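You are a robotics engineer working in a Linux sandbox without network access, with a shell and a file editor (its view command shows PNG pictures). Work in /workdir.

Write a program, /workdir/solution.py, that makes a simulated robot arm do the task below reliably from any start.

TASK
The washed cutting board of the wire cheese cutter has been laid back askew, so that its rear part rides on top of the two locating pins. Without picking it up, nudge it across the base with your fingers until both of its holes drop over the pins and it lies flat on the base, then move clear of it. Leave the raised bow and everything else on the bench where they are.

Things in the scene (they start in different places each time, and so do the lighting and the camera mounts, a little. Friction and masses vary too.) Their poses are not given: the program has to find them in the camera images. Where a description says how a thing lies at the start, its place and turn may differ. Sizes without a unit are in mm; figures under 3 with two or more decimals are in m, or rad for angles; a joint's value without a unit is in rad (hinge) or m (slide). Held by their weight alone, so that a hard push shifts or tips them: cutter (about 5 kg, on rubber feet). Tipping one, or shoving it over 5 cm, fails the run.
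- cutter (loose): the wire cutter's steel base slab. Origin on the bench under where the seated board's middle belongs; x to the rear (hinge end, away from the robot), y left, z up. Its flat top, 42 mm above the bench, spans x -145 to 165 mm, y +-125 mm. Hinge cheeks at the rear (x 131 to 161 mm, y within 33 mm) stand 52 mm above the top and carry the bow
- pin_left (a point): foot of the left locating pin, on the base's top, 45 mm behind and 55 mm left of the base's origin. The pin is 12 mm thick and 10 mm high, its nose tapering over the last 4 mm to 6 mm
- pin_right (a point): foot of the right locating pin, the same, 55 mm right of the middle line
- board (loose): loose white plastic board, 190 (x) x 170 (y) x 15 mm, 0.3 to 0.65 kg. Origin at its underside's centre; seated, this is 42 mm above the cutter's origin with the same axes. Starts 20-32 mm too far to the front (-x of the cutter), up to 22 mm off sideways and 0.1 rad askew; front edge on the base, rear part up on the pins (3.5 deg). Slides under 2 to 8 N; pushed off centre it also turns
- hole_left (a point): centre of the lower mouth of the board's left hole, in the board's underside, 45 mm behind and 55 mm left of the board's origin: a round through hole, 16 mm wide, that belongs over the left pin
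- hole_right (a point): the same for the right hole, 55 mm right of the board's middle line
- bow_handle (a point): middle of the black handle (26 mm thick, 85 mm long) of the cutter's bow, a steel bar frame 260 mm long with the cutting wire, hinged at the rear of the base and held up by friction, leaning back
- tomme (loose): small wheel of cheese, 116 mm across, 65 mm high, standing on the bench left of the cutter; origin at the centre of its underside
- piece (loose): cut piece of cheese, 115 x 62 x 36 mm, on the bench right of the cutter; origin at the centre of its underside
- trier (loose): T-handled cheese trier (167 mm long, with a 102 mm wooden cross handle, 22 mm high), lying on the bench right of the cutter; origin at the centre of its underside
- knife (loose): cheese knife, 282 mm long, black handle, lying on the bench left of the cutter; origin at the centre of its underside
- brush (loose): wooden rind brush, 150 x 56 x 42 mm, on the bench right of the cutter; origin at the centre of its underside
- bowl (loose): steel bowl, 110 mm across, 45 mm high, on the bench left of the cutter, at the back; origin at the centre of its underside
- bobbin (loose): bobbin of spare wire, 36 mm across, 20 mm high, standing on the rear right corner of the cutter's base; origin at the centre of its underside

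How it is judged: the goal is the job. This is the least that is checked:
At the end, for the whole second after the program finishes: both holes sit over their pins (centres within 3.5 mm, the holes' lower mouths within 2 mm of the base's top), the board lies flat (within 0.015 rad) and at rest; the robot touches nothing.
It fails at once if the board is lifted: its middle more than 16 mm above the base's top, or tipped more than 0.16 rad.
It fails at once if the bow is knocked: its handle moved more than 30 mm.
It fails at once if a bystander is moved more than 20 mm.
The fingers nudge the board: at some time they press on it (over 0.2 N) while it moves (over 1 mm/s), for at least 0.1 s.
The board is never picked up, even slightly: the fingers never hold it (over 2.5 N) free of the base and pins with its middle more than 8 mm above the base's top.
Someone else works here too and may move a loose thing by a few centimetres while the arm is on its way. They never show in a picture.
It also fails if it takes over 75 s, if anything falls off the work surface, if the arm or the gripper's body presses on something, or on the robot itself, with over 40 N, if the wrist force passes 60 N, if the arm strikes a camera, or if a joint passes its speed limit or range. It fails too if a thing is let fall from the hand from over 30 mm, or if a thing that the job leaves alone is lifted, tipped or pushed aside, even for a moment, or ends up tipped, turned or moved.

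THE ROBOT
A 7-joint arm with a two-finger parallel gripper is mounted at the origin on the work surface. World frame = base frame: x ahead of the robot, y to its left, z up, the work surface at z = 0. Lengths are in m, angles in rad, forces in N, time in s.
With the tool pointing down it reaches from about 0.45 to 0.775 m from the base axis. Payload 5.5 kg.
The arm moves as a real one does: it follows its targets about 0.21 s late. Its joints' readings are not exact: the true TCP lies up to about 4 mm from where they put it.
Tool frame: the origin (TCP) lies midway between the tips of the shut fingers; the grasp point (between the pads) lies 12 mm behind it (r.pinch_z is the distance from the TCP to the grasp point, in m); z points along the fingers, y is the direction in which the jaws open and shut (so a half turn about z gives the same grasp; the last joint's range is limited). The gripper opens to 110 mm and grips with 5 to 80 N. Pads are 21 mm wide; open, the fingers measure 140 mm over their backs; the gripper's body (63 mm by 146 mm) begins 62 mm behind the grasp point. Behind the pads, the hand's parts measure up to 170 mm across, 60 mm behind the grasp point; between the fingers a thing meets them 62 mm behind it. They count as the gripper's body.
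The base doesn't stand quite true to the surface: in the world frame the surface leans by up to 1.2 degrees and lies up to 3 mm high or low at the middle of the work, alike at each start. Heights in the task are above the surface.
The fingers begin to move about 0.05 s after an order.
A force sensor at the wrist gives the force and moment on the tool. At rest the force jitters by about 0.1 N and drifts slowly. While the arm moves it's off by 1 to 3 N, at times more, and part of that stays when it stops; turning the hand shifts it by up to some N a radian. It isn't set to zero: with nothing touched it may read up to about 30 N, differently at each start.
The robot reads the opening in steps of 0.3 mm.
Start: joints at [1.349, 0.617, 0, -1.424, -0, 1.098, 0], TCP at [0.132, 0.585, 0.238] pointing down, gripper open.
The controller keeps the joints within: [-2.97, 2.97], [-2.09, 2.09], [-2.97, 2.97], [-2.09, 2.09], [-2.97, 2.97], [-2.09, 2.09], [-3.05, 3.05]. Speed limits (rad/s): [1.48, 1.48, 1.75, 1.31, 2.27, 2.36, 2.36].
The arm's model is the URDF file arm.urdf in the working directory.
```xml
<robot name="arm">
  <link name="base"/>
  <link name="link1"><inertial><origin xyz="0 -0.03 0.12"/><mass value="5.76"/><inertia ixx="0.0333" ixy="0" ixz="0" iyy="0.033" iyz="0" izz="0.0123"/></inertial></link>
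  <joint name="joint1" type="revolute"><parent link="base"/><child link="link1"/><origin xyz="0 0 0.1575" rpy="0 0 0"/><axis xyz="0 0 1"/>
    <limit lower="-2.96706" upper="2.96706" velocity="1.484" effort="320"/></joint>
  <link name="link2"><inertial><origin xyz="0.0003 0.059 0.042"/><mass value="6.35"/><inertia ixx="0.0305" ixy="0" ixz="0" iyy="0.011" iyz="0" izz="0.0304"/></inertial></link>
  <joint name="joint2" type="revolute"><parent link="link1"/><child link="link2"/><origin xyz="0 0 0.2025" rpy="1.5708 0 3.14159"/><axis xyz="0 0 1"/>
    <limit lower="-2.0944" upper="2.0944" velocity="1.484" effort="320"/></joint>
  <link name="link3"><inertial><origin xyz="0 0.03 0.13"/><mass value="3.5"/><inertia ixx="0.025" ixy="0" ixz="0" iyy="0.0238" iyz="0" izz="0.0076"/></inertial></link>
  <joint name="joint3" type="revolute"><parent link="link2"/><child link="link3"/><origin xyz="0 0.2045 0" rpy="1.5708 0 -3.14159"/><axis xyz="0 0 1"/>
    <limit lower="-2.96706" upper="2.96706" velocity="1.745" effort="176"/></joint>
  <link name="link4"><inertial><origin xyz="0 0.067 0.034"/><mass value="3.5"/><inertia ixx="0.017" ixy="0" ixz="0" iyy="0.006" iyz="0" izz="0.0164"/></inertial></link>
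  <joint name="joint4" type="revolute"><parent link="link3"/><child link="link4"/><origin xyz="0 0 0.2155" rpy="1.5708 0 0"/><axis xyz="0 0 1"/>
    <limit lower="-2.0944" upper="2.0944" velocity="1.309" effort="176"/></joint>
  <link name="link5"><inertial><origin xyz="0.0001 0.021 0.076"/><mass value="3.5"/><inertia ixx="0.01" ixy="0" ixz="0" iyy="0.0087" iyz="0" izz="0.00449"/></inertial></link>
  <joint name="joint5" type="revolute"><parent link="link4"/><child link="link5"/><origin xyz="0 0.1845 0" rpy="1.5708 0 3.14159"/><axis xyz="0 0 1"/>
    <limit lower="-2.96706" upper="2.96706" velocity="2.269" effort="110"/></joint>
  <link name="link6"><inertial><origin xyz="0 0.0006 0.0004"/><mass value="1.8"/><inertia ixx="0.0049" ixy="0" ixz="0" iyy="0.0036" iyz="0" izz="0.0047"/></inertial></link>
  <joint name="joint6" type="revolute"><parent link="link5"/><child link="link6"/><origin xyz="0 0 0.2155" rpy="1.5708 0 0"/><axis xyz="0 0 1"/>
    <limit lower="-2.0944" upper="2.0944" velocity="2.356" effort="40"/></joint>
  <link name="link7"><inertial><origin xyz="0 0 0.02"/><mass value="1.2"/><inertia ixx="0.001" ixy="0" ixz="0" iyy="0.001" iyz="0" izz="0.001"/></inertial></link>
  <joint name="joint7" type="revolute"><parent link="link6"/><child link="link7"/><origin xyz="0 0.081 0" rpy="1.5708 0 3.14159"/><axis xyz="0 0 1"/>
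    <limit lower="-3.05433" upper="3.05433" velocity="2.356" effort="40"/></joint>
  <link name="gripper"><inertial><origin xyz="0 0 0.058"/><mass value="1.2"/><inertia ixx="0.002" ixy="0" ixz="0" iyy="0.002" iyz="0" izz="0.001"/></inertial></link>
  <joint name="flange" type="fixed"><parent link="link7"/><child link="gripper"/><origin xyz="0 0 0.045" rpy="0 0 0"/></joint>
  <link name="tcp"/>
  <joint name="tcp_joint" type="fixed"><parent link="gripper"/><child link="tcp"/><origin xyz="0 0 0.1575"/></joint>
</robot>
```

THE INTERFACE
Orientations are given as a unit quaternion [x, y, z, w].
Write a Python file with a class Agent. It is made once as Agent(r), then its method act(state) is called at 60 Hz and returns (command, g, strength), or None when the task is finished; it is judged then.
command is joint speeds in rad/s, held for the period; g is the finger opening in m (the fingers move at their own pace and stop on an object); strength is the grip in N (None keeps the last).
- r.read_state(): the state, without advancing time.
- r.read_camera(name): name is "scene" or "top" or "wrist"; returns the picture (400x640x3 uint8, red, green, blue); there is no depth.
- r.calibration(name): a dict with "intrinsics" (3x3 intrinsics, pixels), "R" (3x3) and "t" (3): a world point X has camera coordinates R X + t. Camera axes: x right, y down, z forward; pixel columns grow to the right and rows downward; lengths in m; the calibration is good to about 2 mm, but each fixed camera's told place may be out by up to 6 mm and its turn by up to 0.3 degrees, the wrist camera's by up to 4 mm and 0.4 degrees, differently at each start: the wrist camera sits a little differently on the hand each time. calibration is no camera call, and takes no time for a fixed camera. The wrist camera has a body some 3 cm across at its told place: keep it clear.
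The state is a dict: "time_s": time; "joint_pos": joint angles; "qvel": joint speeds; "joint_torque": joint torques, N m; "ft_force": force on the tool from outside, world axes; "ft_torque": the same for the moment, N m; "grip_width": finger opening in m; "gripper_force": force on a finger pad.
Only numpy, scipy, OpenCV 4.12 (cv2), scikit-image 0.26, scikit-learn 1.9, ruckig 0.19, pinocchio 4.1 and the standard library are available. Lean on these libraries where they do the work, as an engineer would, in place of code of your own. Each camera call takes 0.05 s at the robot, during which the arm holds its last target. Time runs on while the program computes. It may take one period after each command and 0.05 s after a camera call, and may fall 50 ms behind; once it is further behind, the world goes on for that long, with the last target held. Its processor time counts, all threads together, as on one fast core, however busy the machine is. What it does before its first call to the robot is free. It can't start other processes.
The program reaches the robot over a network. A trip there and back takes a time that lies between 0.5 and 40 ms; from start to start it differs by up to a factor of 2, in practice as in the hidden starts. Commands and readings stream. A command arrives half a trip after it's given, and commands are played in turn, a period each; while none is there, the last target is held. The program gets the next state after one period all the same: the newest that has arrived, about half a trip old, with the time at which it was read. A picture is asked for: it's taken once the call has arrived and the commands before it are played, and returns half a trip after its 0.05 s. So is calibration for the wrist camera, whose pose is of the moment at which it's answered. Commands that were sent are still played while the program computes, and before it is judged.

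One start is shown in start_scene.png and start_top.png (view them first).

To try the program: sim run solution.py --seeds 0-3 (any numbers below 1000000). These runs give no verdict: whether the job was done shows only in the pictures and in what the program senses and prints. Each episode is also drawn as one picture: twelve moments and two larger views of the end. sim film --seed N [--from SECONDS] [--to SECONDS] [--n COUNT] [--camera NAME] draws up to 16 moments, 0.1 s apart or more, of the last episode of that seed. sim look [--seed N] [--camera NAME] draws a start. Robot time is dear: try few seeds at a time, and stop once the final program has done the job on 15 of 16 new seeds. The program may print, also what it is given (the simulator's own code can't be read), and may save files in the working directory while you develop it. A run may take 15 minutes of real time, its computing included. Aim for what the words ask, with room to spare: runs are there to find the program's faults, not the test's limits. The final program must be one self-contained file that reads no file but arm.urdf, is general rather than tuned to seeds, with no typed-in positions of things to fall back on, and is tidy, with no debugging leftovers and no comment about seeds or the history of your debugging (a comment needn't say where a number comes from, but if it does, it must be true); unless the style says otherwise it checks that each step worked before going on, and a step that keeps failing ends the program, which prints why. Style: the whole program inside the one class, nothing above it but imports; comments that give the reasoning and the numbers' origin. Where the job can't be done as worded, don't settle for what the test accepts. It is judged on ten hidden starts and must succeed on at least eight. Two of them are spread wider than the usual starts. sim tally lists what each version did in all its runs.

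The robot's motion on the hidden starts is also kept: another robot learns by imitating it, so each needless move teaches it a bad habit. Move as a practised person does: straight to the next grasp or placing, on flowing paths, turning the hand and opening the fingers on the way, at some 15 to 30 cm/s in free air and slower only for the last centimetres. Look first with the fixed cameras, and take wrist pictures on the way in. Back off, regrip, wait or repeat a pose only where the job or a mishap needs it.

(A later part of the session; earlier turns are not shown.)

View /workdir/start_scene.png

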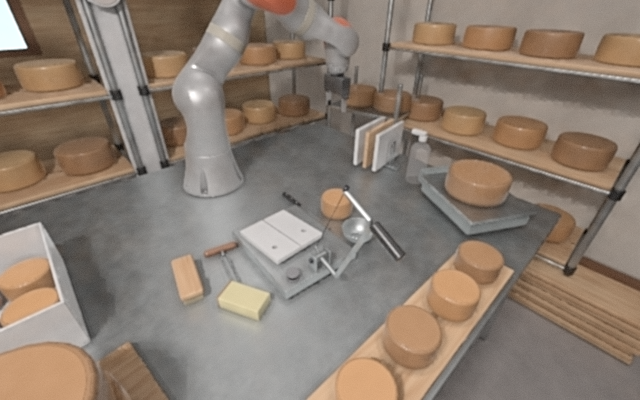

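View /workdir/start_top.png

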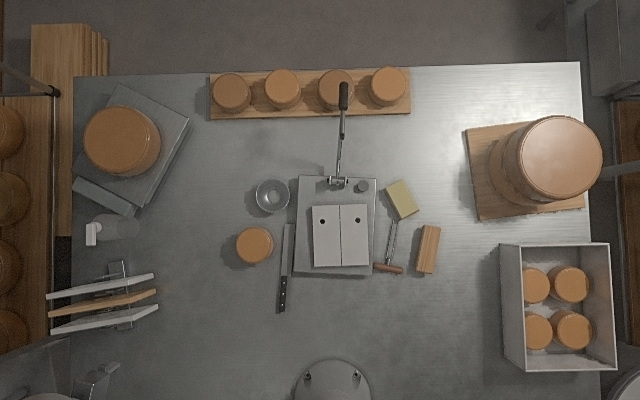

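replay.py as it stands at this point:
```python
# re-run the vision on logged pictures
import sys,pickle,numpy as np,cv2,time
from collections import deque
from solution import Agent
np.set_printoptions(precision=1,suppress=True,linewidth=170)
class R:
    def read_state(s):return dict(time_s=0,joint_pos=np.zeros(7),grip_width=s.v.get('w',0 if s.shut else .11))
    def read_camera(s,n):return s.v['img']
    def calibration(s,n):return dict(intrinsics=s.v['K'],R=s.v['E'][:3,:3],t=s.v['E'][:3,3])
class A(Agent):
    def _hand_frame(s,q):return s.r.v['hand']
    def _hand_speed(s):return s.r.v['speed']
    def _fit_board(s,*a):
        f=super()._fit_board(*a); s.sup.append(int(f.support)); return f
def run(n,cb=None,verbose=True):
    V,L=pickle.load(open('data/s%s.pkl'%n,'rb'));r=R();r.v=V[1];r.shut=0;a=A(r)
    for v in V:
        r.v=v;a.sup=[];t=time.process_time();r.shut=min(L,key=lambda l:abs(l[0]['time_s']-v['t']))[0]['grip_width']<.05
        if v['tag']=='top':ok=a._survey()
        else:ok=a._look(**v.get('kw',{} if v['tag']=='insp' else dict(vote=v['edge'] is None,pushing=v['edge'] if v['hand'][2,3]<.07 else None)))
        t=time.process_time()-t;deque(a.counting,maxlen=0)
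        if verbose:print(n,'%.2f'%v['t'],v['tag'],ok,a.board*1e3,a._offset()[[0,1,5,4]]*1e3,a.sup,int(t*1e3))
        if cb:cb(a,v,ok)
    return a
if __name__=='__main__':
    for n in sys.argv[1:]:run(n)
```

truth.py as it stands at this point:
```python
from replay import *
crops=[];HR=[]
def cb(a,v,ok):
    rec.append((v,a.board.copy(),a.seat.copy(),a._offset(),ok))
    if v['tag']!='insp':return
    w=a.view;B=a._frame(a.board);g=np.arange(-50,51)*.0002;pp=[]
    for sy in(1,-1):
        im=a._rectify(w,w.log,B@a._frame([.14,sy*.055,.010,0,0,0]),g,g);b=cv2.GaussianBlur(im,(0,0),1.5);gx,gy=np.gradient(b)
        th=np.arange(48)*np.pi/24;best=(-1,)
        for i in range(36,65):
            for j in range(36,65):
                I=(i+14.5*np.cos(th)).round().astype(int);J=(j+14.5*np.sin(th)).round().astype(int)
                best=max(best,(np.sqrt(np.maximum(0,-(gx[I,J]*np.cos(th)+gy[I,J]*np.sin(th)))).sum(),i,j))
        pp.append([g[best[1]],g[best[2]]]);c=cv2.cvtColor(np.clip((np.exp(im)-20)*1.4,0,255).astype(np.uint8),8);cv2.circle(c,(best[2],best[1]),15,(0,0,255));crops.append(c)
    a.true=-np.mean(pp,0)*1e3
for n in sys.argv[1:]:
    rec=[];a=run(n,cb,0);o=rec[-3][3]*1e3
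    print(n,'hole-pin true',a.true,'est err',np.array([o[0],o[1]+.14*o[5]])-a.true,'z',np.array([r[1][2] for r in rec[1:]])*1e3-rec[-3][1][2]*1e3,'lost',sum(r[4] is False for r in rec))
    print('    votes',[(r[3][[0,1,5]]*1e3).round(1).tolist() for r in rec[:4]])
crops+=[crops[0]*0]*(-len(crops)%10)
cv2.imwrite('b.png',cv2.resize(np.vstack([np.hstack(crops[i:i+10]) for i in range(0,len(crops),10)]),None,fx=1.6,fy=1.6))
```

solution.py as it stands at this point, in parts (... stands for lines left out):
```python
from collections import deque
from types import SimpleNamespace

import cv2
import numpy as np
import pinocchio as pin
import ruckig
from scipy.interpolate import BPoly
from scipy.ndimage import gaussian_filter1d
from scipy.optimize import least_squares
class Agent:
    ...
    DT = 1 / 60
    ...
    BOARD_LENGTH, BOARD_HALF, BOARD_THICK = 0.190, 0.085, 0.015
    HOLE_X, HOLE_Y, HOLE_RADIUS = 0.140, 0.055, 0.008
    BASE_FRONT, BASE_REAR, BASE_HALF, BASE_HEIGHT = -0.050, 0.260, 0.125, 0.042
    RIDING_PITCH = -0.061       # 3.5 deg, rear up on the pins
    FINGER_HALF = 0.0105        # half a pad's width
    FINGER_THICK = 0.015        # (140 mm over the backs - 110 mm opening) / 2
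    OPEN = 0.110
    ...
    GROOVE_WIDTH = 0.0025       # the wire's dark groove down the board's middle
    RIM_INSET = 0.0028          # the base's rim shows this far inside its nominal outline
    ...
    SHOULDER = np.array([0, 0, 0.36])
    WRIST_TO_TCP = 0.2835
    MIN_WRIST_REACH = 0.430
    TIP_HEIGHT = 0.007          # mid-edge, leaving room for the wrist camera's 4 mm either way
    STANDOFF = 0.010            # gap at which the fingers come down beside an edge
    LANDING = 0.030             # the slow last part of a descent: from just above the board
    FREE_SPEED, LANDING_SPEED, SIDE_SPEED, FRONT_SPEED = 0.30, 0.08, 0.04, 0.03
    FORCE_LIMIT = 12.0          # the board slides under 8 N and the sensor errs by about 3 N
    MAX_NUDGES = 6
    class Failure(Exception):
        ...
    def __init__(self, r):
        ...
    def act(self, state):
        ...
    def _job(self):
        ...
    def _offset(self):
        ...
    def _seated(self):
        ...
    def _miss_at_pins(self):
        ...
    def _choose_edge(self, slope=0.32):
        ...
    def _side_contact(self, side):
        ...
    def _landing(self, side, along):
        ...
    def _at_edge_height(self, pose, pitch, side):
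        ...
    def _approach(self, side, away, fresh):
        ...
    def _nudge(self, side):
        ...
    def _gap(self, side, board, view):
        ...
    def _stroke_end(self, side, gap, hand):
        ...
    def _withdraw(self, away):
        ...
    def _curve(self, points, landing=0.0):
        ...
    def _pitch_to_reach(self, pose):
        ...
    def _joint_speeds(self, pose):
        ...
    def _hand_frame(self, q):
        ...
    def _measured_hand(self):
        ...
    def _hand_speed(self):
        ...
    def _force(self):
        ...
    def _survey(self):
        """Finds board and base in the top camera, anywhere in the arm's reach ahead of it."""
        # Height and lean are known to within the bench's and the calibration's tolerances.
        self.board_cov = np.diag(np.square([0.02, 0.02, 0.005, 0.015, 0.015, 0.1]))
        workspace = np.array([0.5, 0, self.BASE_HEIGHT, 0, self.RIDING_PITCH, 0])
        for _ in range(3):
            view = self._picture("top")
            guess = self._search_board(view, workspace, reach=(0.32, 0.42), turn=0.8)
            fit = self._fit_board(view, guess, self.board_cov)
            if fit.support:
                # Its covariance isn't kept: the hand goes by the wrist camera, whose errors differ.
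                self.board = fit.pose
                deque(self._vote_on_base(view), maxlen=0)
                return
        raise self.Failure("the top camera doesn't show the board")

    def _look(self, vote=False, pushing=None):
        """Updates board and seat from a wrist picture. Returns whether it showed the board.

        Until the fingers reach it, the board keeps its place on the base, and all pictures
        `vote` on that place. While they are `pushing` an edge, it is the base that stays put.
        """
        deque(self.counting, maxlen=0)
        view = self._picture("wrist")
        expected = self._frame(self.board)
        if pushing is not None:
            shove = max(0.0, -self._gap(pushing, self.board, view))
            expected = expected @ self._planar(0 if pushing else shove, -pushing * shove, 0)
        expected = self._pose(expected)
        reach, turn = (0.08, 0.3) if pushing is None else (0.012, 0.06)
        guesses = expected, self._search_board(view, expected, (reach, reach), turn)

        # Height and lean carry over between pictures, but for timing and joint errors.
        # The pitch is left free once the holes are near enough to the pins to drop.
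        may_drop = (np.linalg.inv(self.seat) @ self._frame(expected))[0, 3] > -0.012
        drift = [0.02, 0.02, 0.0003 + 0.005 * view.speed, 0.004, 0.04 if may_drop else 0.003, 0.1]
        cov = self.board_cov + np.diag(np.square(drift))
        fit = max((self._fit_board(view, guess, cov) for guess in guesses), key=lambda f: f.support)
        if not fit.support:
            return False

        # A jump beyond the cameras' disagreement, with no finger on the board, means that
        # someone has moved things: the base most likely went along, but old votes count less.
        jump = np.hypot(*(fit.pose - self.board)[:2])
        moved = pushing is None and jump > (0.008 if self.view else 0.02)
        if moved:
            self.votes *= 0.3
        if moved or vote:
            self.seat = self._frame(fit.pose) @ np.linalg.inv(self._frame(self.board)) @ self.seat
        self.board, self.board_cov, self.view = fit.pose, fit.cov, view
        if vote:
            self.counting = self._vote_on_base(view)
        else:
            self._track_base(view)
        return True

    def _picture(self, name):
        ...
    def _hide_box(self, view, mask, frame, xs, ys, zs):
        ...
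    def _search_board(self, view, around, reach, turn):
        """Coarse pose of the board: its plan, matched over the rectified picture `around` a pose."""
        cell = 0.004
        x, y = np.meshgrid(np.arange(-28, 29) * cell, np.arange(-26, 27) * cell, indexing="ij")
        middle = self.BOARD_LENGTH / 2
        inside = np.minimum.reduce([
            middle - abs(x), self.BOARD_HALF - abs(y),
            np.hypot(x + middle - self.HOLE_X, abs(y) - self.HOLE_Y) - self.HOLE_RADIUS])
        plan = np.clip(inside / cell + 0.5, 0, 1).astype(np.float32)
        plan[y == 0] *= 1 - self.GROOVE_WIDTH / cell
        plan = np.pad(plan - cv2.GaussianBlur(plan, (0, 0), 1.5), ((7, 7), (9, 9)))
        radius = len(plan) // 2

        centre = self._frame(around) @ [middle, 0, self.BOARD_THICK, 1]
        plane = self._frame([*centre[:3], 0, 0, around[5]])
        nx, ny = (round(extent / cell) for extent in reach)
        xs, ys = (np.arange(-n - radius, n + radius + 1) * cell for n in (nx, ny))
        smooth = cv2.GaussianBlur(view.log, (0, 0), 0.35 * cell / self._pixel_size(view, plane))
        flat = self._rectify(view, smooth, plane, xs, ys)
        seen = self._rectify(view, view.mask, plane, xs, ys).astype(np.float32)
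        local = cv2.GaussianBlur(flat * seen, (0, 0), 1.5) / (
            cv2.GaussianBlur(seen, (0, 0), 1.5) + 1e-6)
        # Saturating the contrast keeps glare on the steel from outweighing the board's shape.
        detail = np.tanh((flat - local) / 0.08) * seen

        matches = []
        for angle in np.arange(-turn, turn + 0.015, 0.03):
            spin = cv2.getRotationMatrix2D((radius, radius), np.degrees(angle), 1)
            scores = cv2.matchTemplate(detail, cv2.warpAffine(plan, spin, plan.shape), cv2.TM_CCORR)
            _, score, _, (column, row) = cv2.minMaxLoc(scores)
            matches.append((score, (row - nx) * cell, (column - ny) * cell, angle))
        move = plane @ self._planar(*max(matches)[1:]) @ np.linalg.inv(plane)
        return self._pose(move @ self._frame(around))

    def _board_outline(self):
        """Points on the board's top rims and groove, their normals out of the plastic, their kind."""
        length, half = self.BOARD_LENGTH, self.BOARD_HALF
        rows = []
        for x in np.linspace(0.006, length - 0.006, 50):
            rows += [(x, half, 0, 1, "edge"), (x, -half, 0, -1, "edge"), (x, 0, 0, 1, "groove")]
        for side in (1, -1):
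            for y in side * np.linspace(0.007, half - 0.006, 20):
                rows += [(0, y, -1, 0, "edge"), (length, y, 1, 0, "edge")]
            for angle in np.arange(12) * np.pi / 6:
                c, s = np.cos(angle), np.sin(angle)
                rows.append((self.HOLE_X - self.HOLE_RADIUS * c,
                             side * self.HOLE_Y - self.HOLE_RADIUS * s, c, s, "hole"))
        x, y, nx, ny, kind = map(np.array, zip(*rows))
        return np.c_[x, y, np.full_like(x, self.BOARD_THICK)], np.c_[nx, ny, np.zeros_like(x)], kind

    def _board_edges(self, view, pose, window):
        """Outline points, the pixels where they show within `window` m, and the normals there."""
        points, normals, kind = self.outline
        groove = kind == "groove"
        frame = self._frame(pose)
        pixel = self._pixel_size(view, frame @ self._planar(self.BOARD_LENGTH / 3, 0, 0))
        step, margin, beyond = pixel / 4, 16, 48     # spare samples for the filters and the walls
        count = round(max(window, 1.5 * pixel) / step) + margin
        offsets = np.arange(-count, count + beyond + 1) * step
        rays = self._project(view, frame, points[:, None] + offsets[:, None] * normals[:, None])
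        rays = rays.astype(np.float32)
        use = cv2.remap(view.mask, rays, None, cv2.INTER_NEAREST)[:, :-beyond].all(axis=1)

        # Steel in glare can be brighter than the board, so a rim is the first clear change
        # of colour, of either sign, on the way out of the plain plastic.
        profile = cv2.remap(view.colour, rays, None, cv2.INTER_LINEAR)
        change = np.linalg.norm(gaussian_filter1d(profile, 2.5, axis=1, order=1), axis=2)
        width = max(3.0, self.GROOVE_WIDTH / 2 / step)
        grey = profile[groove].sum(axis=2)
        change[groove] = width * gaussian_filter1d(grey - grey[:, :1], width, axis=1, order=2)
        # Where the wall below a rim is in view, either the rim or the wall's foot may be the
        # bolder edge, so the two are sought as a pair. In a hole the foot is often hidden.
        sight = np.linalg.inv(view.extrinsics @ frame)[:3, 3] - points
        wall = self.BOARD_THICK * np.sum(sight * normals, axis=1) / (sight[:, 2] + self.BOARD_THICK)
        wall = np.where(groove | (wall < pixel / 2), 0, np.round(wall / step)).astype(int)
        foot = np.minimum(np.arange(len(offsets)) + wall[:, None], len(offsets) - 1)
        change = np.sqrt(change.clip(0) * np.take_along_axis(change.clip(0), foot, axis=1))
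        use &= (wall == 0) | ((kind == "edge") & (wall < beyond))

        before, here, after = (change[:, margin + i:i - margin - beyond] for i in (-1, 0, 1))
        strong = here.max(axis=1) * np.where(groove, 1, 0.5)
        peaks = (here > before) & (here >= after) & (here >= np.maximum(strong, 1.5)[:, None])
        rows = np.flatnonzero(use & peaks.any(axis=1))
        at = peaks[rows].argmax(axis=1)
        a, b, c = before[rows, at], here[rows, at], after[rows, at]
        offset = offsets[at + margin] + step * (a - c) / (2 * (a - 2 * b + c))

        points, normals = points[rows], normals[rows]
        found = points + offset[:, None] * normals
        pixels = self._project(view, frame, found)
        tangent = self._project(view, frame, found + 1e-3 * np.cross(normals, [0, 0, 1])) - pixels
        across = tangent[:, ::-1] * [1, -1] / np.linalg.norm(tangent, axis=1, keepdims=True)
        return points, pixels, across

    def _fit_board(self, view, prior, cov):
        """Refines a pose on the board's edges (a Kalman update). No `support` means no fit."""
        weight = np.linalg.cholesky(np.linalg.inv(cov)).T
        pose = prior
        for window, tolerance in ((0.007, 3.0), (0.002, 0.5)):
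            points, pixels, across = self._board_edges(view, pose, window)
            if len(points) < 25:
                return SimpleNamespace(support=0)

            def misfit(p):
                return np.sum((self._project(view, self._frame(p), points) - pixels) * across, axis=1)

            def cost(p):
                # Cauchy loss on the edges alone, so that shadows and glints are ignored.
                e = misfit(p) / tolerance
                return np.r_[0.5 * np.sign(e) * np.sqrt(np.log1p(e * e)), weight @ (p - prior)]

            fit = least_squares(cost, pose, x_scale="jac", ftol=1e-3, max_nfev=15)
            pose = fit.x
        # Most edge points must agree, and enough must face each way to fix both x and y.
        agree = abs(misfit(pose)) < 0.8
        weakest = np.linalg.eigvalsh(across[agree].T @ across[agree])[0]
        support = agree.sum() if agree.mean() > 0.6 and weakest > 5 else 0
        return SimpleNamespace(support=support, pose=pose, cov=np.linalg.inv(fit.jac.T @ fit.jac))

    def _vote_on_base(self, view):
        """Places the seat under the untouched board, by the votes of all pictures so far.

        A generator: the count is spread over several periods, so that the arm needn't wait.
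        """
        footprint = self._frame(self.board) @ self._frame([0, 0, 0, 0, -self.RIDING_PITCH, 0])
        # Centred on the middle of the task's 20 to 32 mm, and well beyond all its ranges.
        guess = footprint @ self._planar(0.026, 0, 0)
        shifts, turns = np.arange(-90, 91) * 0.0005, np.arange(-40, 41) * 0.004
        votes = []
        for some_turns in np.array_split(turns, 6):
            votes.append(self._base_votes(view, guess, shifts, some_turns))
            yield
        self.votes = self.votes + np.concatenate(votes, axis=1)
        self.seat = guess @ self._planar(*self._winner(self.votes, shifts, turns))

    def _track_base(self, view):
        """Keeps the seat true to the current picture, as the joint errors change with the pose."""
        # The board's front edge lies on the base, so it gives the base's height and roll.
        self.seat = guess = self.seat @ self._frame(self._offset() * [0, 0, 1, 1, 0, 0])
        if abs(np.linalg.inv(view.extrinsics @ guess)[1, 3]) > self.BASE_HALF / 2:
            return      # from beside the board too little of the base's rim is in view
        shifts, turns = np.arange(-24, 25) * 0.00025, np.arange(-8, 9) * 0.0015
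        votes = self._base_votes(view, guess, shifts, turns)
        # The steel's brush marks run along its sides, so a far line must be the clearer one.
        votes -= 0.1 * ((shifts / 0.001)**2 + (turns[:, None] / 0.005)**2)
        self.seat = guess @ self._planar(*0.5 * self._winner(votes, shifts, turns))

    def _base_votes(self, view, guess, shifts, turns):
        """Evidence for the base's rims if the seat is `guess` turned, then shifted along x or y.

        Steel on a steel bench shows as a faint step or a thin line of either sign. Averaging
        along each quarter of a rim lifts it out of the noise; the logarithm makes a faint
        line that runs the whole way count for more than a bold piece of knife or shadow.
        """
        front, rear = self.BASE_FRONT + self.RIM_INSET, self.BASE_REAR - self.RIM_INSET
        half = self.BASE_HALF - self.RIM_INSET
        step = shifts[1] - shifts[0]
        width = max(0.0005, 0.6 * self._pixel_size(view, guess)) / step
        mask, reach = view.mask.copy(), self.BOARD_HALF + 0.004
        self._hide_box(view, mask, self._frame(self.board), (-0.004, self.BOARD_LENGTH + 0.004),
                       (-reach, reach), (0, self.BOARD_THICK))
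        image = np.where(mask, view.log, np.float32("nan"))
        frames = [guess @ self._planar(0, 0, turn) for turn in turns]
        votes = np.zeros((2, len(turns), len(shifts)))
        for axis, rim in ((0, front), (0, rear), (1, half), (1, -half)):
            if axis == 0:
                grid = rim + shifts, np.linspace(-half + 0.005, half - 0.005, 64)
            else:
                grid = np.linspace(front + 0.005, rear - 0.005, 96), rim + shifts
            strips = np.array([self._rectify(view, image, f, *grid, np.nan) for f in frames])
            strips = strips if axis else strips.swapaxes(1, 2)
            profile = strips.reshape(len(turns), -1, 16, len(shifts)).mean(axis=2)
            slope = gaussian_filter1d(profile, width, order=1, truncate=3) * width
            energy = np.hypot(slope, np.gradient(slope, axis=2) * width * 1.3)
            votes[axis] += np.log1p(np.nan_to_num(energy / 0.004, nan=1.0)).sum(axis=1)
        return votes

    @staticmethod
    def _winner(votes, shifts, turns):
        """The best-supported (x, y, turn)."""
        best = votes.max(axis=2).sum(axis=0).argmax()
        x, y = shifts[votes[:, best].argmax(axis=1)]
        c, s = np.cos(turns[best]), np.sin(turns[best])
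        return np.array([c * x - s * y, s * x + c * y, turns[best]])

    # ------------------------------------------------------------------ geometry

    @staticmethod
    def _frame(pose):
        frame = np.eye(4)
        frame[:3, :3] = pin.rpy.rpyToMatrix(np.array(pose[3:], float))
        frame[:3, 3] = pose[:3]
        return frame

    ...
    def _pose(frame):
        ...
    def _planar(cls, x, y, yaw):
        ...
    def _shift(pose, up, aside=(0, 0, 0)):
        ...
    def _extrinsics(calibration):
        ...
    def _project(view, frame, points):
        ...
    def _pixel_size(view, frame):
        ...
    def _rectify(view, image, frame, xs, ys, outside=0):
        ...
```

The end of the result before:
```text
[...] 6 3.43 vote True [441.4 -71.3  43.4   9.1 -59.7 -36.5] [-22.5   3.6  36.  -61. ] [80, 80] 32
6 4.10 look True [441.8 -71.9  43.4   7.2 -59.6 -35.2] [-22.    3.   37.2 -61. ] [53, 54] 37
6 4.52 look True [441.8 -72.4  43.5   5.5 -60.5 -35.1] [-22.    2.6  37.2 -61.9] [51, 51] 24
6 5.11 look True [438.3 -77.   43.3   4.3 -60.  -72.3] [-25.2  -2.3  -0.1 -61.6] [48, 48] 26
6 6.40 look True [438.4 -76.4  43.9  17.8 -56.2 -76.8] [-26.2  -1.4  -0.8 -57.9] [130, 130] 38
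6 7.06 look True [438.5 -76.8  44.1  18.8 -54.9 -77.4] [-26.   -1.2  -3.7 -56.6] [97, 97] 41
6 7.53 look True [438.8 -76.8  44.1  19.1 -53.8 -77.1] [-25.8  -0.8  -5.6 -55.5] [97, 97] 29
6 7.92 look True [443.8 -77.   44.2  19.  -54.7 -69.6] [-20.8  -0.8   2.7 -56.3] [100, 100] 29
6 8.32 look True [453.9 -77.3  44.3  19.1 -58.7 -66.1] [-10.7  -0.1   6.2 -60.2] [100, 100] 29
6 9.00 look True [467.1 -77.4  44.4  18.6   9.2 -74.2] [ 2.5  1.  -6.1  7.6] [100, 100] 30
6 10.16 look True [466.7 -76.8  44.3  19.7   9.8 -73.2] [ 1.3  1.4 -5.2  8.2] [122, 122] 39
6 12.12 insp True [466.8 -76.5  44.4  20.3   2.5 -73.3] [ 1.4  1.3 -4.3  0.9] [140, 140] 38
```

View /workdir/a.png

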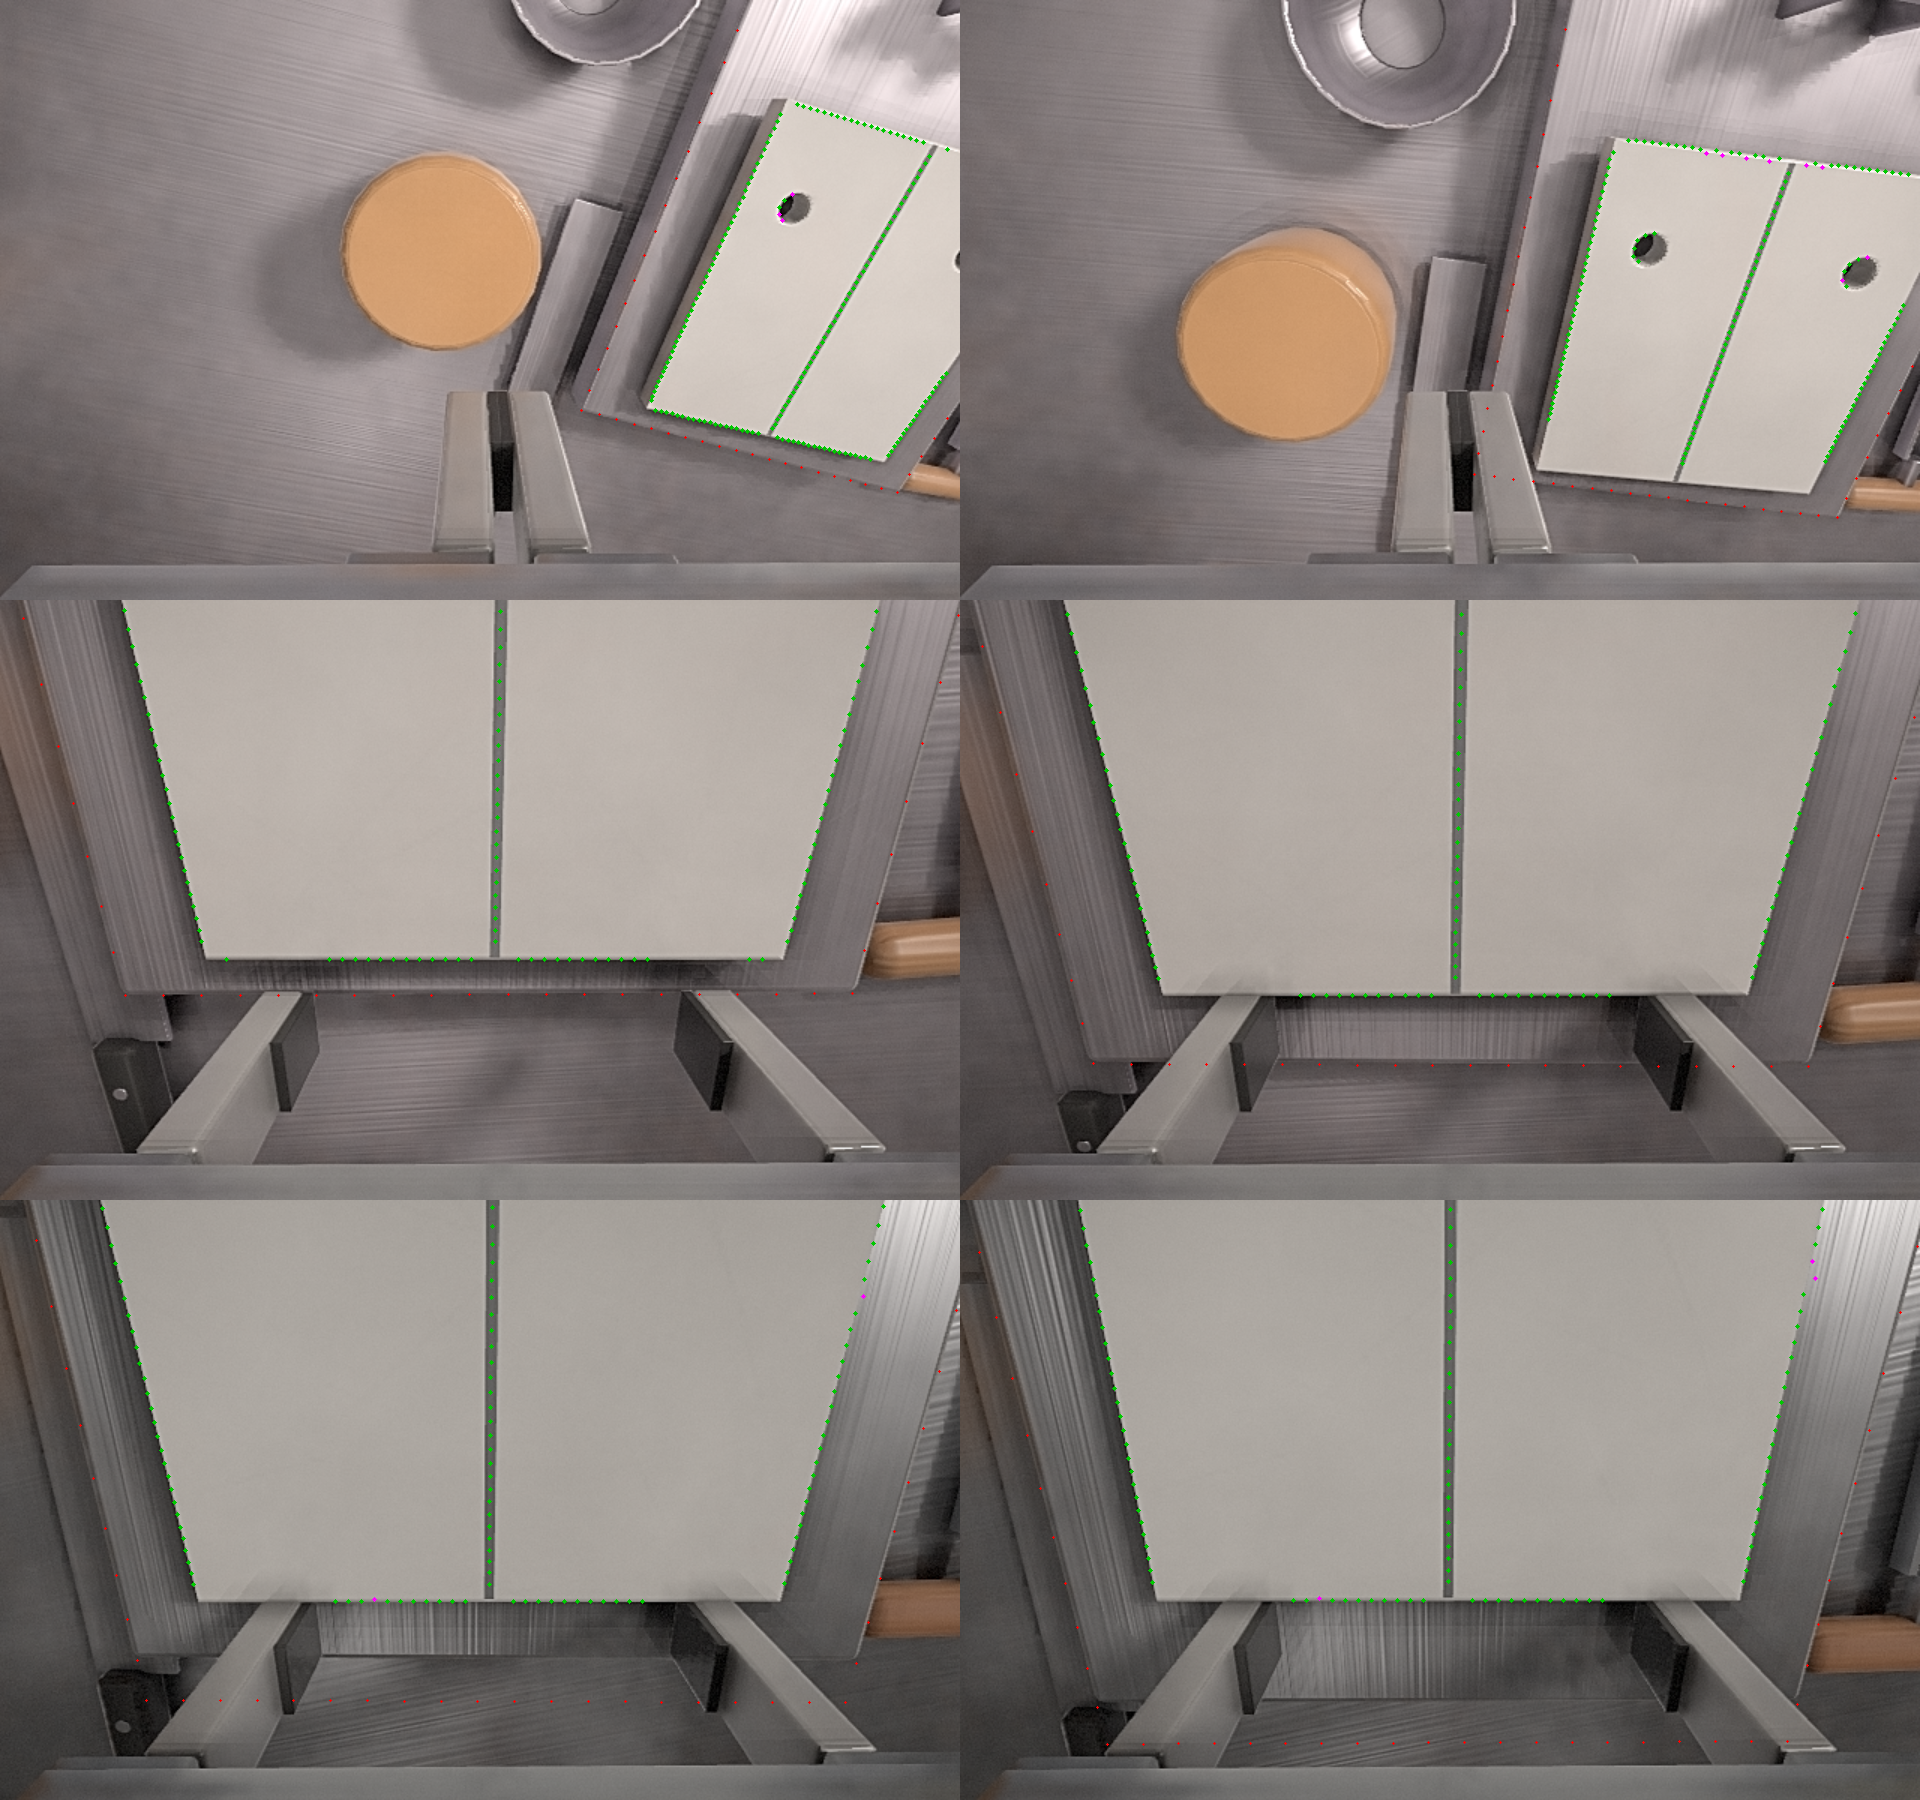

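```bash
cd /workdir; export OMP_NUM_THREADS=1; python3 - <<'E'
s=open('solution.py').read()
def rep(a,b):
    global s
    assert s.count(a)==1,(s.count(a),a)
    s=s.replace(a,b)
def block(a,b,new):
    global s
    i=s.index(a);j=s.index(b,i);s=s[:i]+new+s[j:]
rep('''            guess = self._search_board(view, workspace, reach=(0.32, 0.42), turn=0.8)
            fit = self._fit_board(view, guess, self.board_cov)
            if fit.support:''','''            guesses = self._search_board(view, workspace, reach=(0.32, 0.42), turn=0.8)
            fit = self._best_fit(view, guesses, self.board_cov)
            if fit:''')
rep("guesses = expected, self._search_board(view, expected, (reach, reach), turn)","guesses = chain([expected], self._search_board(view, expected, (reach, reach), turn))")
rep("from types","from itertools import chain\nfrom types")
rep('''        fit = max((self._fit_board(view, guess, cov) for guess in guesses), key=lambda f: f.support)
        if not fit.support:''','''        fit = self._best_fit(view, guesses, cov)
        if not fit:''')
rep('"""Coarse pose of the board: its plan, matched over the rectified picture `around` a pose."""','"""Yields the three poses near `around` at which the board\'s plan best matches the picture."""')
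block("        matches = []","    def _board_outline",'''        angles = np.arange(-turn, turn + 0.015, 0.03)
        spins = (cv2.getRotationMatrix2D((radius, radius), a, 1) for a in np.degrees(angles))
        plans = (cv2.warpAffine(plan, spin, plan.shape) for spin in spins)
        scores = np.array([cv2.matchTemplate(detail, turned, cv2.TM_CCORR) for turned in plans])
        for _ in range(3):
            a, row, column = np.unravel_index(scores.argmax(), scores.shape)
            scores[:, max(row - 2, 0):row + 3, max(column - 2, 0):column + 3] = -np.inf
            move = self._planar((row - nx) * cell, (column - ny) * cell, angles[a])
            yield self._pose(plane @ move @ np.linalg.inv(plane) @ self._frame(around))

''')
rep('''"""Outline points, the pixels where they show within `window` m, and the normals there."""''','''"""Seeks the outline within `window` m of `pose`.

        Returns which of its points are in view, which were found, and the pixels and the
        normals at which these show.
        """''')
rep('''        strong = here.max(axis=1) * np.where(groove, 1, 0.5)
        peaks = (here > before) & (here >= after) & (here >= np.maximum(strong, 1.5)[:, None])
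''','''        # A rim must stand clear of the noise, and the groove of the steel's brush marks.
        least = np.maximum(0.5 * here.max(axis=1), 1.5)
        least[groove] = np.maximum(here[groove].max(axis=1), 0.05 * np.median(grey, axis=1) / width)
        peaks = (here > before) & (here >= after) & (here >= least[:, None])
''')
rep("        return points, pixels, across\n","        return use, rows, pixels, across\n")
rep('''    def _fit_board(self, view, prior, cov):
        """Refines a pose on the board's edges (a Kalman update). No `support` means no fit."""''','''    def _best_fit(self, view, guesses, cov):
        """The first guess that fits nearly flawlessly, or else the best that fits at all."""
        fits = []
        for guess in guesses:
            fits.append(self._fit_board(view, guess, cov))
            if fits[-1].quality > 0.9:
                break
        best = max(fits, key=lambda fit: fit.quality)
        return best if best.quality > 0.5 else None

    def _fit_board(self, view, prior, cov):
        """Refines a pose on the board's edges (a Kalman update) and rates it, 1 being flawless."""''')
rep('''            points, pixels, across = self._board_edges(view, pose, window)
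            if len(points) < 25:
                return SimpleNamespace(support=0)''','''            in_view, found, pixels, across = self._board_edges(view, pose, window)
            points = self.outline[0][found]
            if len(points) < 25:
                return SimpleNamespace(quality=0)''')
block("        # Most edge points must agree","    def _vote_on_base",'''        # The sides fit as well with the board slid forward onto the base's rim, but the groove
        # then runs out. Unlike a rim it never fades in glare, so missing it weighs more.
        agree = abs(misfit(pose)) < 1.2
        missed = np.setdiff1d(np.flatnonzero(in_view), found[agree])
        quality = 1 - np.where(self.outline[2][missed] == "groove", 5, 1).sum() / in_view.sum()
        # Enough points must face each way to fix both x and y.
        if np.linalg.eigvalsh(across[agree].T @ across[agree])[0] < 5:
            quality = 0
        return SimpleNamespace(quality=quality, pose=pose, cov=np.linalg.inv(fit.jac.T @ fit.jac))

''')
rep('''        votes = []
        for some_turns in np.array_split(turns, 6):
            votes.append(self._base_votes(view, guess, shifts, some_turns))
            yield
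        self.votes = self.votes + np.concatenate(votes, axis=1)
''','''        for votes in self._rim_votes(view, guess, shifts, turns):
            self.votes = self.votes + votes
            yield
''')
rep("votes = self._base_votes(view, guess, shifts, turns)","votes = sum(self._rim_votes(view, guess, shifts, turns))")
block("    def _base_votes","    @staticmethod\n    def _winner",'''    def _rim_votes(self, view, guess, shifts, turns):
        """Yields, rim by rim, the evidence that the seat is `guess` turned and then shifted.

        The evidence is indexed by the axis of the shift, the turn and the shift. Steel on a
        steel bench gives two faint cues, both averaged along stretches of about 5 cm: a step
        or a thin line in brightness, of either sign; and a change of grain, since the base
        is brushed lengthwise and the bench crosswise.
        """
        front, rear = self.BASE_FRONT + self.RIM_INSET, self.BASE_REAR - self.RIM_INSET
        half = self.BASE_HALF - self.RIM_INSET
        mask, wide = view.mask.copy(), self.BOARD_HALF + 0.003
        self._hide_box(view, mask, self._frame(self.board), (-0.003, self.BOARD_LENGTH + 0.003),
                       (-wide, wide), (0, self.BOARD_THICK))
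        image = np.where(mask, view.log, np.float32("nan"))
        step, pixel = shifts[1] - shifts[0], self._pixel_size(view, guess)
        width = max(self.W0, 0.6 * pixel) / step

        def slope(profile, sigma):
            return sigma * gaussian_filter1d(profile, sigma, order=1, truncate=3)

        # Each rim: its axis and place, its ends, its stretches, the side whose grain crosses it.
        for axis, rim, ends, stretches, grainy in (
                (0, front, (-half, half), 4, 1), (0, rear, (-half, half), 4, -1),
                (1, half, (front, rear), 6, 1), (1, -half, (front, rear), 6, -1)):
            # One strip about the rim, binned along it, serves all the turns.
            bins = 12 * stretches
            samples = int(np.ceil((ends[1] - ends[0]) / bins / pixel))
            along = np.linspace(ends[0] + 0.005, ends[1] - 0.005, bins * samples)
            lever = along.reshape(bins, -1).mean(axis=1) * (1 if axis else -1)
            lines = ((rim + shifts) / np.cos(turns)[:, None, None]
                     + np.outer(np.tan(turns), lever)[..., None]).astype(np.float32)
            across = np.arange(lines.min(), lines.max() + 2 * step, step)
            grid = (along, across) if axis else (across, along)
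            strip = self._rectify(view, image, guess, *grid, outside=np.nan)
            strip = strip if axis else strip.T
            columns = ((lines - across[0]) / step).reshape(-1, len(shifts)).astype(np.float32)
            rows = np.tile(np.arange(bins, dtype=np.float32)[:, None], (len(turns), len(shifts)))
            shade, grain = (
                cv2.remap(cue.reshape(bins, samples, -1).mean(axis=1), columns, rows, cv2.INTER_LINEAR)
                .reshape(len(turns), stretches, -1, len(shifts)).mean(axis=2)
                for cue in (strip, abs(np.gradient(strip, axis=0))))

            # The logarithms make a faint line that runs the whole way count for more than a bold
            # piece of knife or shadow. What is out of view counts like plain steel.
            odd = slope(shade, width)
            line = np.hypot(odd, self.EV * width * np.gradient(odd, axis=2))
            evidence = np.log1p(np.nan_to_num(line / self.N0, nan=0.7))
            change = grainy * slope(np.log(grain + 0.002), self.GW * width)
            evidence += self.GK * np.log1p(np.nan_to_num(change / 0.05, nan=0.2).clip(0))
            votes = np.zeros((2, len(turns), len(shifts)))
            votes[axis] = evidence.sum(axis=1)
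            yield votes

    W0, EV, N0, GW, GK = 0.0005, 1.3, 0.004, 1.5, 1.0

''')
open('solution.py','w').write(s)
for f in('tail.py','replay.py'):
    t=open(f).read().replace("int(f.support)","round(float(f.quality),2)");open(f,'w').write(t)
E
cat > tune.py <<'E'
exec(open('truth.py').read().split('for n in sys')[0])
import itertools
D=[]
def cb2(a,v,ok):
    cb(a,v,ok);views.append(a.view if v['tag']!='top' else a._picture('top'))
for n in sys.argv[1:]:
    rec=[];views=[];a=run(n,cb2,0);o=rec[-3][3]
    yaw=np.median([r[1][5]-r[3][5] for r in rec[-6:]]);B=a._frame(rec[-3][1]*[1,1,1,1,1,1])
    D+=[(n,w,r[1],r[2],(B@[.14-a.true[0]/1e3,-a.true[1]/1e3,0,1])) for w,r in zip(views,rec) if r[0]['edge']==0 and r[0]['hand'][2,3]<.07]
sh,tu=np.arange(-32,33)*.00025,np.arange(-14,15)*.0015
for P in [(.0005,1.3,.004,1.5,0),(.0005,1.3,.004,1.5,1),(.0005,1.3,.004,1.5,2),(.0003,1.3,.004,2,1),(.0003,2,.004,2,1),(.0003,2,.002,2,1),(.0003,3,.004,3,1),(.0005,2.5,.004,1,1)]:
    a.W0,a.EV,a.N0,a.GW,a.GK=P;E=[]
    for n,w,b,S,pin in D:
        a.board=b;S=S@a._planar(*a._winner(sum(a._rim_votes(w,S,sh,tu)),sh,tu));E.append((np.linalg.inv(S)@pin)[:2]*1e3-[140,0])
    E=np.array(E);print(P,'med',np.median(E,0),'std %.2f %.2f'%tuple(E.std(0)),'max',abs(E).max(0))
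    if P[4]<=1 and P[1]==1.3:print(E.T)
E
python3 truth.py 0 1 2 3 4 5 6;python3 tune.py 0 1 2 3 4 5 6; python3 replay.py 0 1 6
```

```text
0 hole-pin true [ 0.2 -0. ] est err [0.3 0.8] z [-1.3 -2.1 -0.3 -0.2 -0.3 -0.2  0.   0.2  0.3] lost 0
    votes [[-22.0, 2.2, 12.0], [-21.5, 2.2, 12.0], [-21.5, 2.2, 12.0], [-21.5, 2.7, 12.0]]
1 hole-pin true [ 2. -0.] est err [ 2.  -0.5] z [-1.5 -1.4 -1.  -0.9 -1.  -1.1 -0.4 -0.2 -0.1 -0.   0.1  0.   0.  -0.1 -0.1] lost 0
    votes [[-24.5, 12.3, 8.0], [-25.5, 13.9, 4.0], [-26.0, 14.4, 4.0], [-26.0, 14.4, 4.0]]
2 hole-pin true [0.3 0.6] est err [ 1.2 -0.8] z [-0.7 -1.5 -1.2 -1.6 -1.4 -1.5 -1.4 -0.7 -0.9 -0.5 -0.3 -0.2  0.   0.  -0. ] lost 0
    votes [[-24.5, -11.6, -36.0], [-21.5, -9.4, -44.0], [-22.0, -8.8, -48.0], [-21.5, -9.4, -44.0]]
3 hole-pin true [0.3 0.4] est err [ 0.7 -0.8] z [-1.1 -0.7 -0.4 -0.2 -0.2 -0.1 -0.   0.  -0.1  0.1] lost 0
    votes [[-24.0, -6.1, 44.0], [-24.0, -6.7, 48.0], [-24.5, -6.7, 48.0], [-26.0, -6.6, 44.0]]
4 hole-pin true [0.7 0.4] est err [1.6 0.3] z [-1.  -0.2  0.2  0.3  0.3  0.2  0.1 -0.7 -0.4 -0.2 -0.1 -0.1  0.   0.1  0.2] lost 0
    votes [[-29.0, 19.0, 0.0], [-28.0, 20.2, -8.0], [-27.5, 17.4, 4.0], [-27.5, 17.9, 4.0]]
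5 hole-pin true [1.9 0.2] est err [ 0.5 -1. ] z [ 0.7  1.1  2.   1.6  1.4  1.4  0.7  0.1 -0.  -0.   0.   0.  -0.  -0. ] lost 0
    votes [[-24.9, 1.2, -64.0], [-26.4, 2.6, -80.0], [-26.4, 6.4, -92.0], [-26.4, 2.7, -84.0]]
6 hole-pin true [ 0.4 -0.1] est err [2.1 0.2] z [-3.3 -2.1 -1.  -1.  -0.9 -1.1 -0.5 -0.3 -0.3 -0.2 -0.1  0.  -0.1 -0. ] lost 0
    votes [[-26.0, 3.7, 32.0], [-22.0, 4.2, 32.0], [-22.0, 4.2, 32.0], [-22.0, 4.2, 32.0]]
(0.0005, 1.3, 0.004, 1.5, 0) med [9.2 0.2] std 1.84 1.84 max [10.1  7.7]
[[ 8.3  8.3  8.3  8.3 10.  10.  10.  10.  10.  10.   9.2  9.2  9.2  9.2  0.2  6.2  8.7  8.7  9.6  9.6  9.6  9.6  8.5  8.5  8.5  8.5 10.1 10.1 10.1 10.1]
 [ 1.7  1.  -1.6  0.   7.7  0.2  0.6  0.5  3.  -0.5 -1.1  3.5 -0.  -1.2 -0.3 -0.6  0.2  0.8  3.9  0.2 -0.9  0.7 -0.2  0.7 -1.3 -0.7  0.9  1.3 -0.2 -0.1]]
(0.0005, 1.3, 0.004, 1.5, 1) med [9.2 0.3] std 1.76 1.88 max [10.1  4.7]
[[ 8.3  8.3  8.3  8.3 10.  10.  10.  10.  10.  10.   9.2  9.2  9.2  9.1  0.6  6.2  8.7  8.7  9.6  9.6  9.6  9.6  8.5  8.5  8.5  8.5 10.  10.  10.  10.1]
 [ 3.2  3.3 -2.9  0.   0.2  1.1  0.4  0.   2.3 -0.5 -1.3 -0.4  0.6 -3.3 -2.  -0.4 -0.9  1.4  4.7  0.5  1.1  0.6  1.2  0.7 -0.4 -2.6  2.4  2.6 -2.3 -1. ]]
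(0.0005, 1.3, 0.004, 1.5, 2) med [ 9.2 -0.2] std 1.76 2.12 max [10.1  4.7]
(0.0003, 1.3, 0.004, 2, 1) med [ 9.2 -0.2] std 1.82 1.68 max [10.1  4.3]
[[ 8.3  8.3  8.3  8.3 10.  10.  10.  10.  10.  10.   9.2  9.2  9.2  9.1  0.2  6.7  8.7  8.7  9.6  9.6  9.6  9.6  8.5  8.5  8.5  8.5 10.  10.1 10.1 10.1]
 [ 3.4  4.3 -2.4 -0.4 -0.9  0.2  0.6  0.7  2.3 -0.8 -0.3 -0.4  0.6 -2.2 -1.2 -0.9 -0.7  0.8  3.9  0.5  0.1  0.6  0.5 -0.2 -0.4 -1.8  2.4 -2.6 -1.3 -0.3]]
(0.0003, 2, 0.004, 2, 1) med [ 9.2 -0.2] std 1.84 1.67 max [10.1  3.9]
(0.0003, 2, 0.002, 2, 1) med [9.2 0.2] std 3.22 1.74 max [10.1  3.9]
(0.0003, 3, 0.004, 3, 1) med [9.2 0.3] std 3.10 1.43 max [10.1  3.7]
(0.0005, 2.5, 0.004, 1, 1) med [9.2 0.3] std 3.22 1.92 max [10.1  3.9]
0 0.01 top None [ 460.9   -0.5   45.2    0.6  -63.1 -237.2] [-22.    2.2  12.  -61. ] [1.0] 102
0 2.54 look True [ 450.5   -5.1   42.9   19.4  -56.8 -241.4] [-21.5   2.2  12.  -61. ] [0.0, 0.98] 37
0 2.97 look True [ 451.    -6.6   42.2   21.3  -53.  -245.5] [-21.5   2.2  12.  -61. ] [1.0] 12
0 3.42 look True [ 451.1   -4.9   44.    22.3  -52.1 -242.6] [-21.5   2.7  12.  -61. ] [1.0] 13
0 4.17 look True [ 451.3   -5.4   44.1   20.4  -52.4 -243.4] [-21.1   3.5  14.2 -61.3] [0.98] 18
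0 4.67 look True [ 451.5   -5.6   44.    20.   -54.  -243.3] [-20.9   4.1  15.8 -62.9] [0.99] 17
0 5.09 look True [ 455.4   -7.3   44.    20.3  -54.8 -244. ] [-16.8   3.7  15.  -63.7] [0.99] 19
0 5.95 look True [ 471.4  -14.4   44.3   20.4   12.8 -252.9] [0.5 0.1 4.8 3.7] [0.98] 19
0 7.12 look True [ 471.   -13.3   44.5   20.7   10.3 -252.3] [-0.3  1.2  2.4  1.2] [1.0] 15
0 8.88 insp True [ 471.4  -13.1   44.5   21.5    5.8 -252. ] [ 0.1  0.8  0.6 -3.3] [1.0] 15
1 0.01 top None [364.6 127.8  42.2   4.7 -64.9 234.7] [-24.5  12.3   8.  -61. ] [1.0] 87
1 1.88 look True [362.8 116.3  43.7  10.8 -59.8 226.6] [-25.5  13.9   4.  -61. ] [-0.52, 1.0] 34
1 2.28 look True [363.2 117.4  43.8  13.1 -59.  226.5] [-26.   14.4   4.  -61. ] [0.97] 11
1 2.76 look True [364.  117.8  44.3  14.2 -60.5 226.8] [-26.   14.4   4.  -61. ] [0.96] 11
1 3.48 look True [364.6 117.7  44.3  13.  -59.4 226.1] [-25.5  14.2   3.2 -59.9] [0.99] 11
1 3.92 look True [364.8 116.8  44.2  10.9 -62.1 230.2] [-25.5  13.3   7.2 -62.6] [0.92] 12
1 4.62 look True [365.8 110.7  44.1   8.  -61.8 223.8] [-25.9   7.1   0.7 -62.4] [0.9] 11
1 5.82 look True [366.  112.   44.8  16.7 -60.3 219.3] [-26.6   7.9  -2.6 -60.9] [0.91] 16
1 6.47 look True [366.3 111.8  45.1  16.4 -59.8 218.4] [-26.3   7.2  -2.7 -60.4] [0.92] 18
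1 6.97 look True [366.7 111.9  45.1  16.  -59.  218.7] [-25.9   6.9  -2.5 -59.7] [0.98] 19
1 7.40 look True [373.4 111.9  45.2  16.4 -60.2 216.8] [-19.4   5.4  -3.6 -60.9] [0.93] 20
1 7.85 look True [385.1 111.8  45.3  16.8 -63.7 217.3] [ -8.    2.7  -2.3 -64.4] [0.95] 19
1 8.41 look True [395.6 111.3  45.2  16.9   2.5 211.6] [ 2.1 -0.4 -9.   1.8] [0.92] 20
1 8.97 look True [397.5 111.8  45.2  16.9   0.6 217.8] [ 4.  -0.2 -2.1 -0. ] [0.98] 19
1 10.12 look True [397.1 112.   45.1  19.4   3.1 222.7] [3.  0.3 5.1 2.5] [0.89, 0.89, 0.49, 0.22] 68
1 11.89 insp True [395.9 112.1  45.1  19.    1.5 217.8] [1.8 0.1 0.1 0.8] [0.99] 16
6 0.01 top None [444.1 -71.7  41.7   0.1 -61.3 -24.7] [-26.    3.7  32.  -61. ] [1.0] 93
6 2.73 vote True [440.1 -73.4  41.1   5.1 -63.  -30.7] [-22.    4.2  32.  -61. ] [0.98] 10
6 3.04 vote True [441.2 -72.   42.3   7.7 -60.3 -34.2] [-22.    4.2  32.  -61. ] [0.94] 12
6 3.43 vote True [441.4 -71.3  43.4   9.2 -59.6 -36.7] [-22.    4.2  32.  -61. ] [0.93] 12
6 4.10 look True [441.7 -71.9  43.3   7.5 -59.4 -35.3] [-21.6   3.6  33.3 -60.8] [1.0] 14
6 4.52 look True [441.8 -72.4  43.5   5.6 -60.5 -35.2] [-21.5   3.1  33.4 -61.9] [1.0] 12
6 5.11 look True [438.3 -77.   43.3   4.4 -60.  -72.3] [-24.7  -1.8  -3.8 -61.7] [1.0] 13
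6 6.40 look True [438.4 -76.4  43.9  17.8 -56.2 -76.8] [-26.2  -0.9  -6.9 -58. ] [1.0] 17
6 7.06 look True [438.5 -76.8  44.1  18.9 -54.9 -77.4] [-26.   -0.9  -4.4 -56.8] [0.99] 18
6 7.53 look True [438.8 -76.8  44.1  19.1 -53.8 -77.1] [-25.8  -0.5  -3.3 -55.6] [1.0] 19
6 7.92 look True [443.8 -77.   44.2  19.1 -54.7 -69.6] [-20.8  -0.2   4.9 -56.4] [1.0] 19
6 8.32 look True [453.9 -77.3  44.3  19.1 -58.7 -66.2] [-10.7  -0.3   8.4 -60.3] [1.0] 19
6 9.00 look True [467.1 -77.4  44.4  18.6   9.2 -74.2] [ 2.5  0.2 -0.9  7.4] [1.0] 19
6 10.16 look True [466.7 -76.8  44.3  19.7   9.8 -73.2] [ 1.3  1.  -0.7  8.1] [1.0] 16
6 12.12 insp True [466.8 -76.5  44.4  20.3   2.5 -73.3] [ 1.4  0.5 -0.6  0.8] [1.0] 15
```

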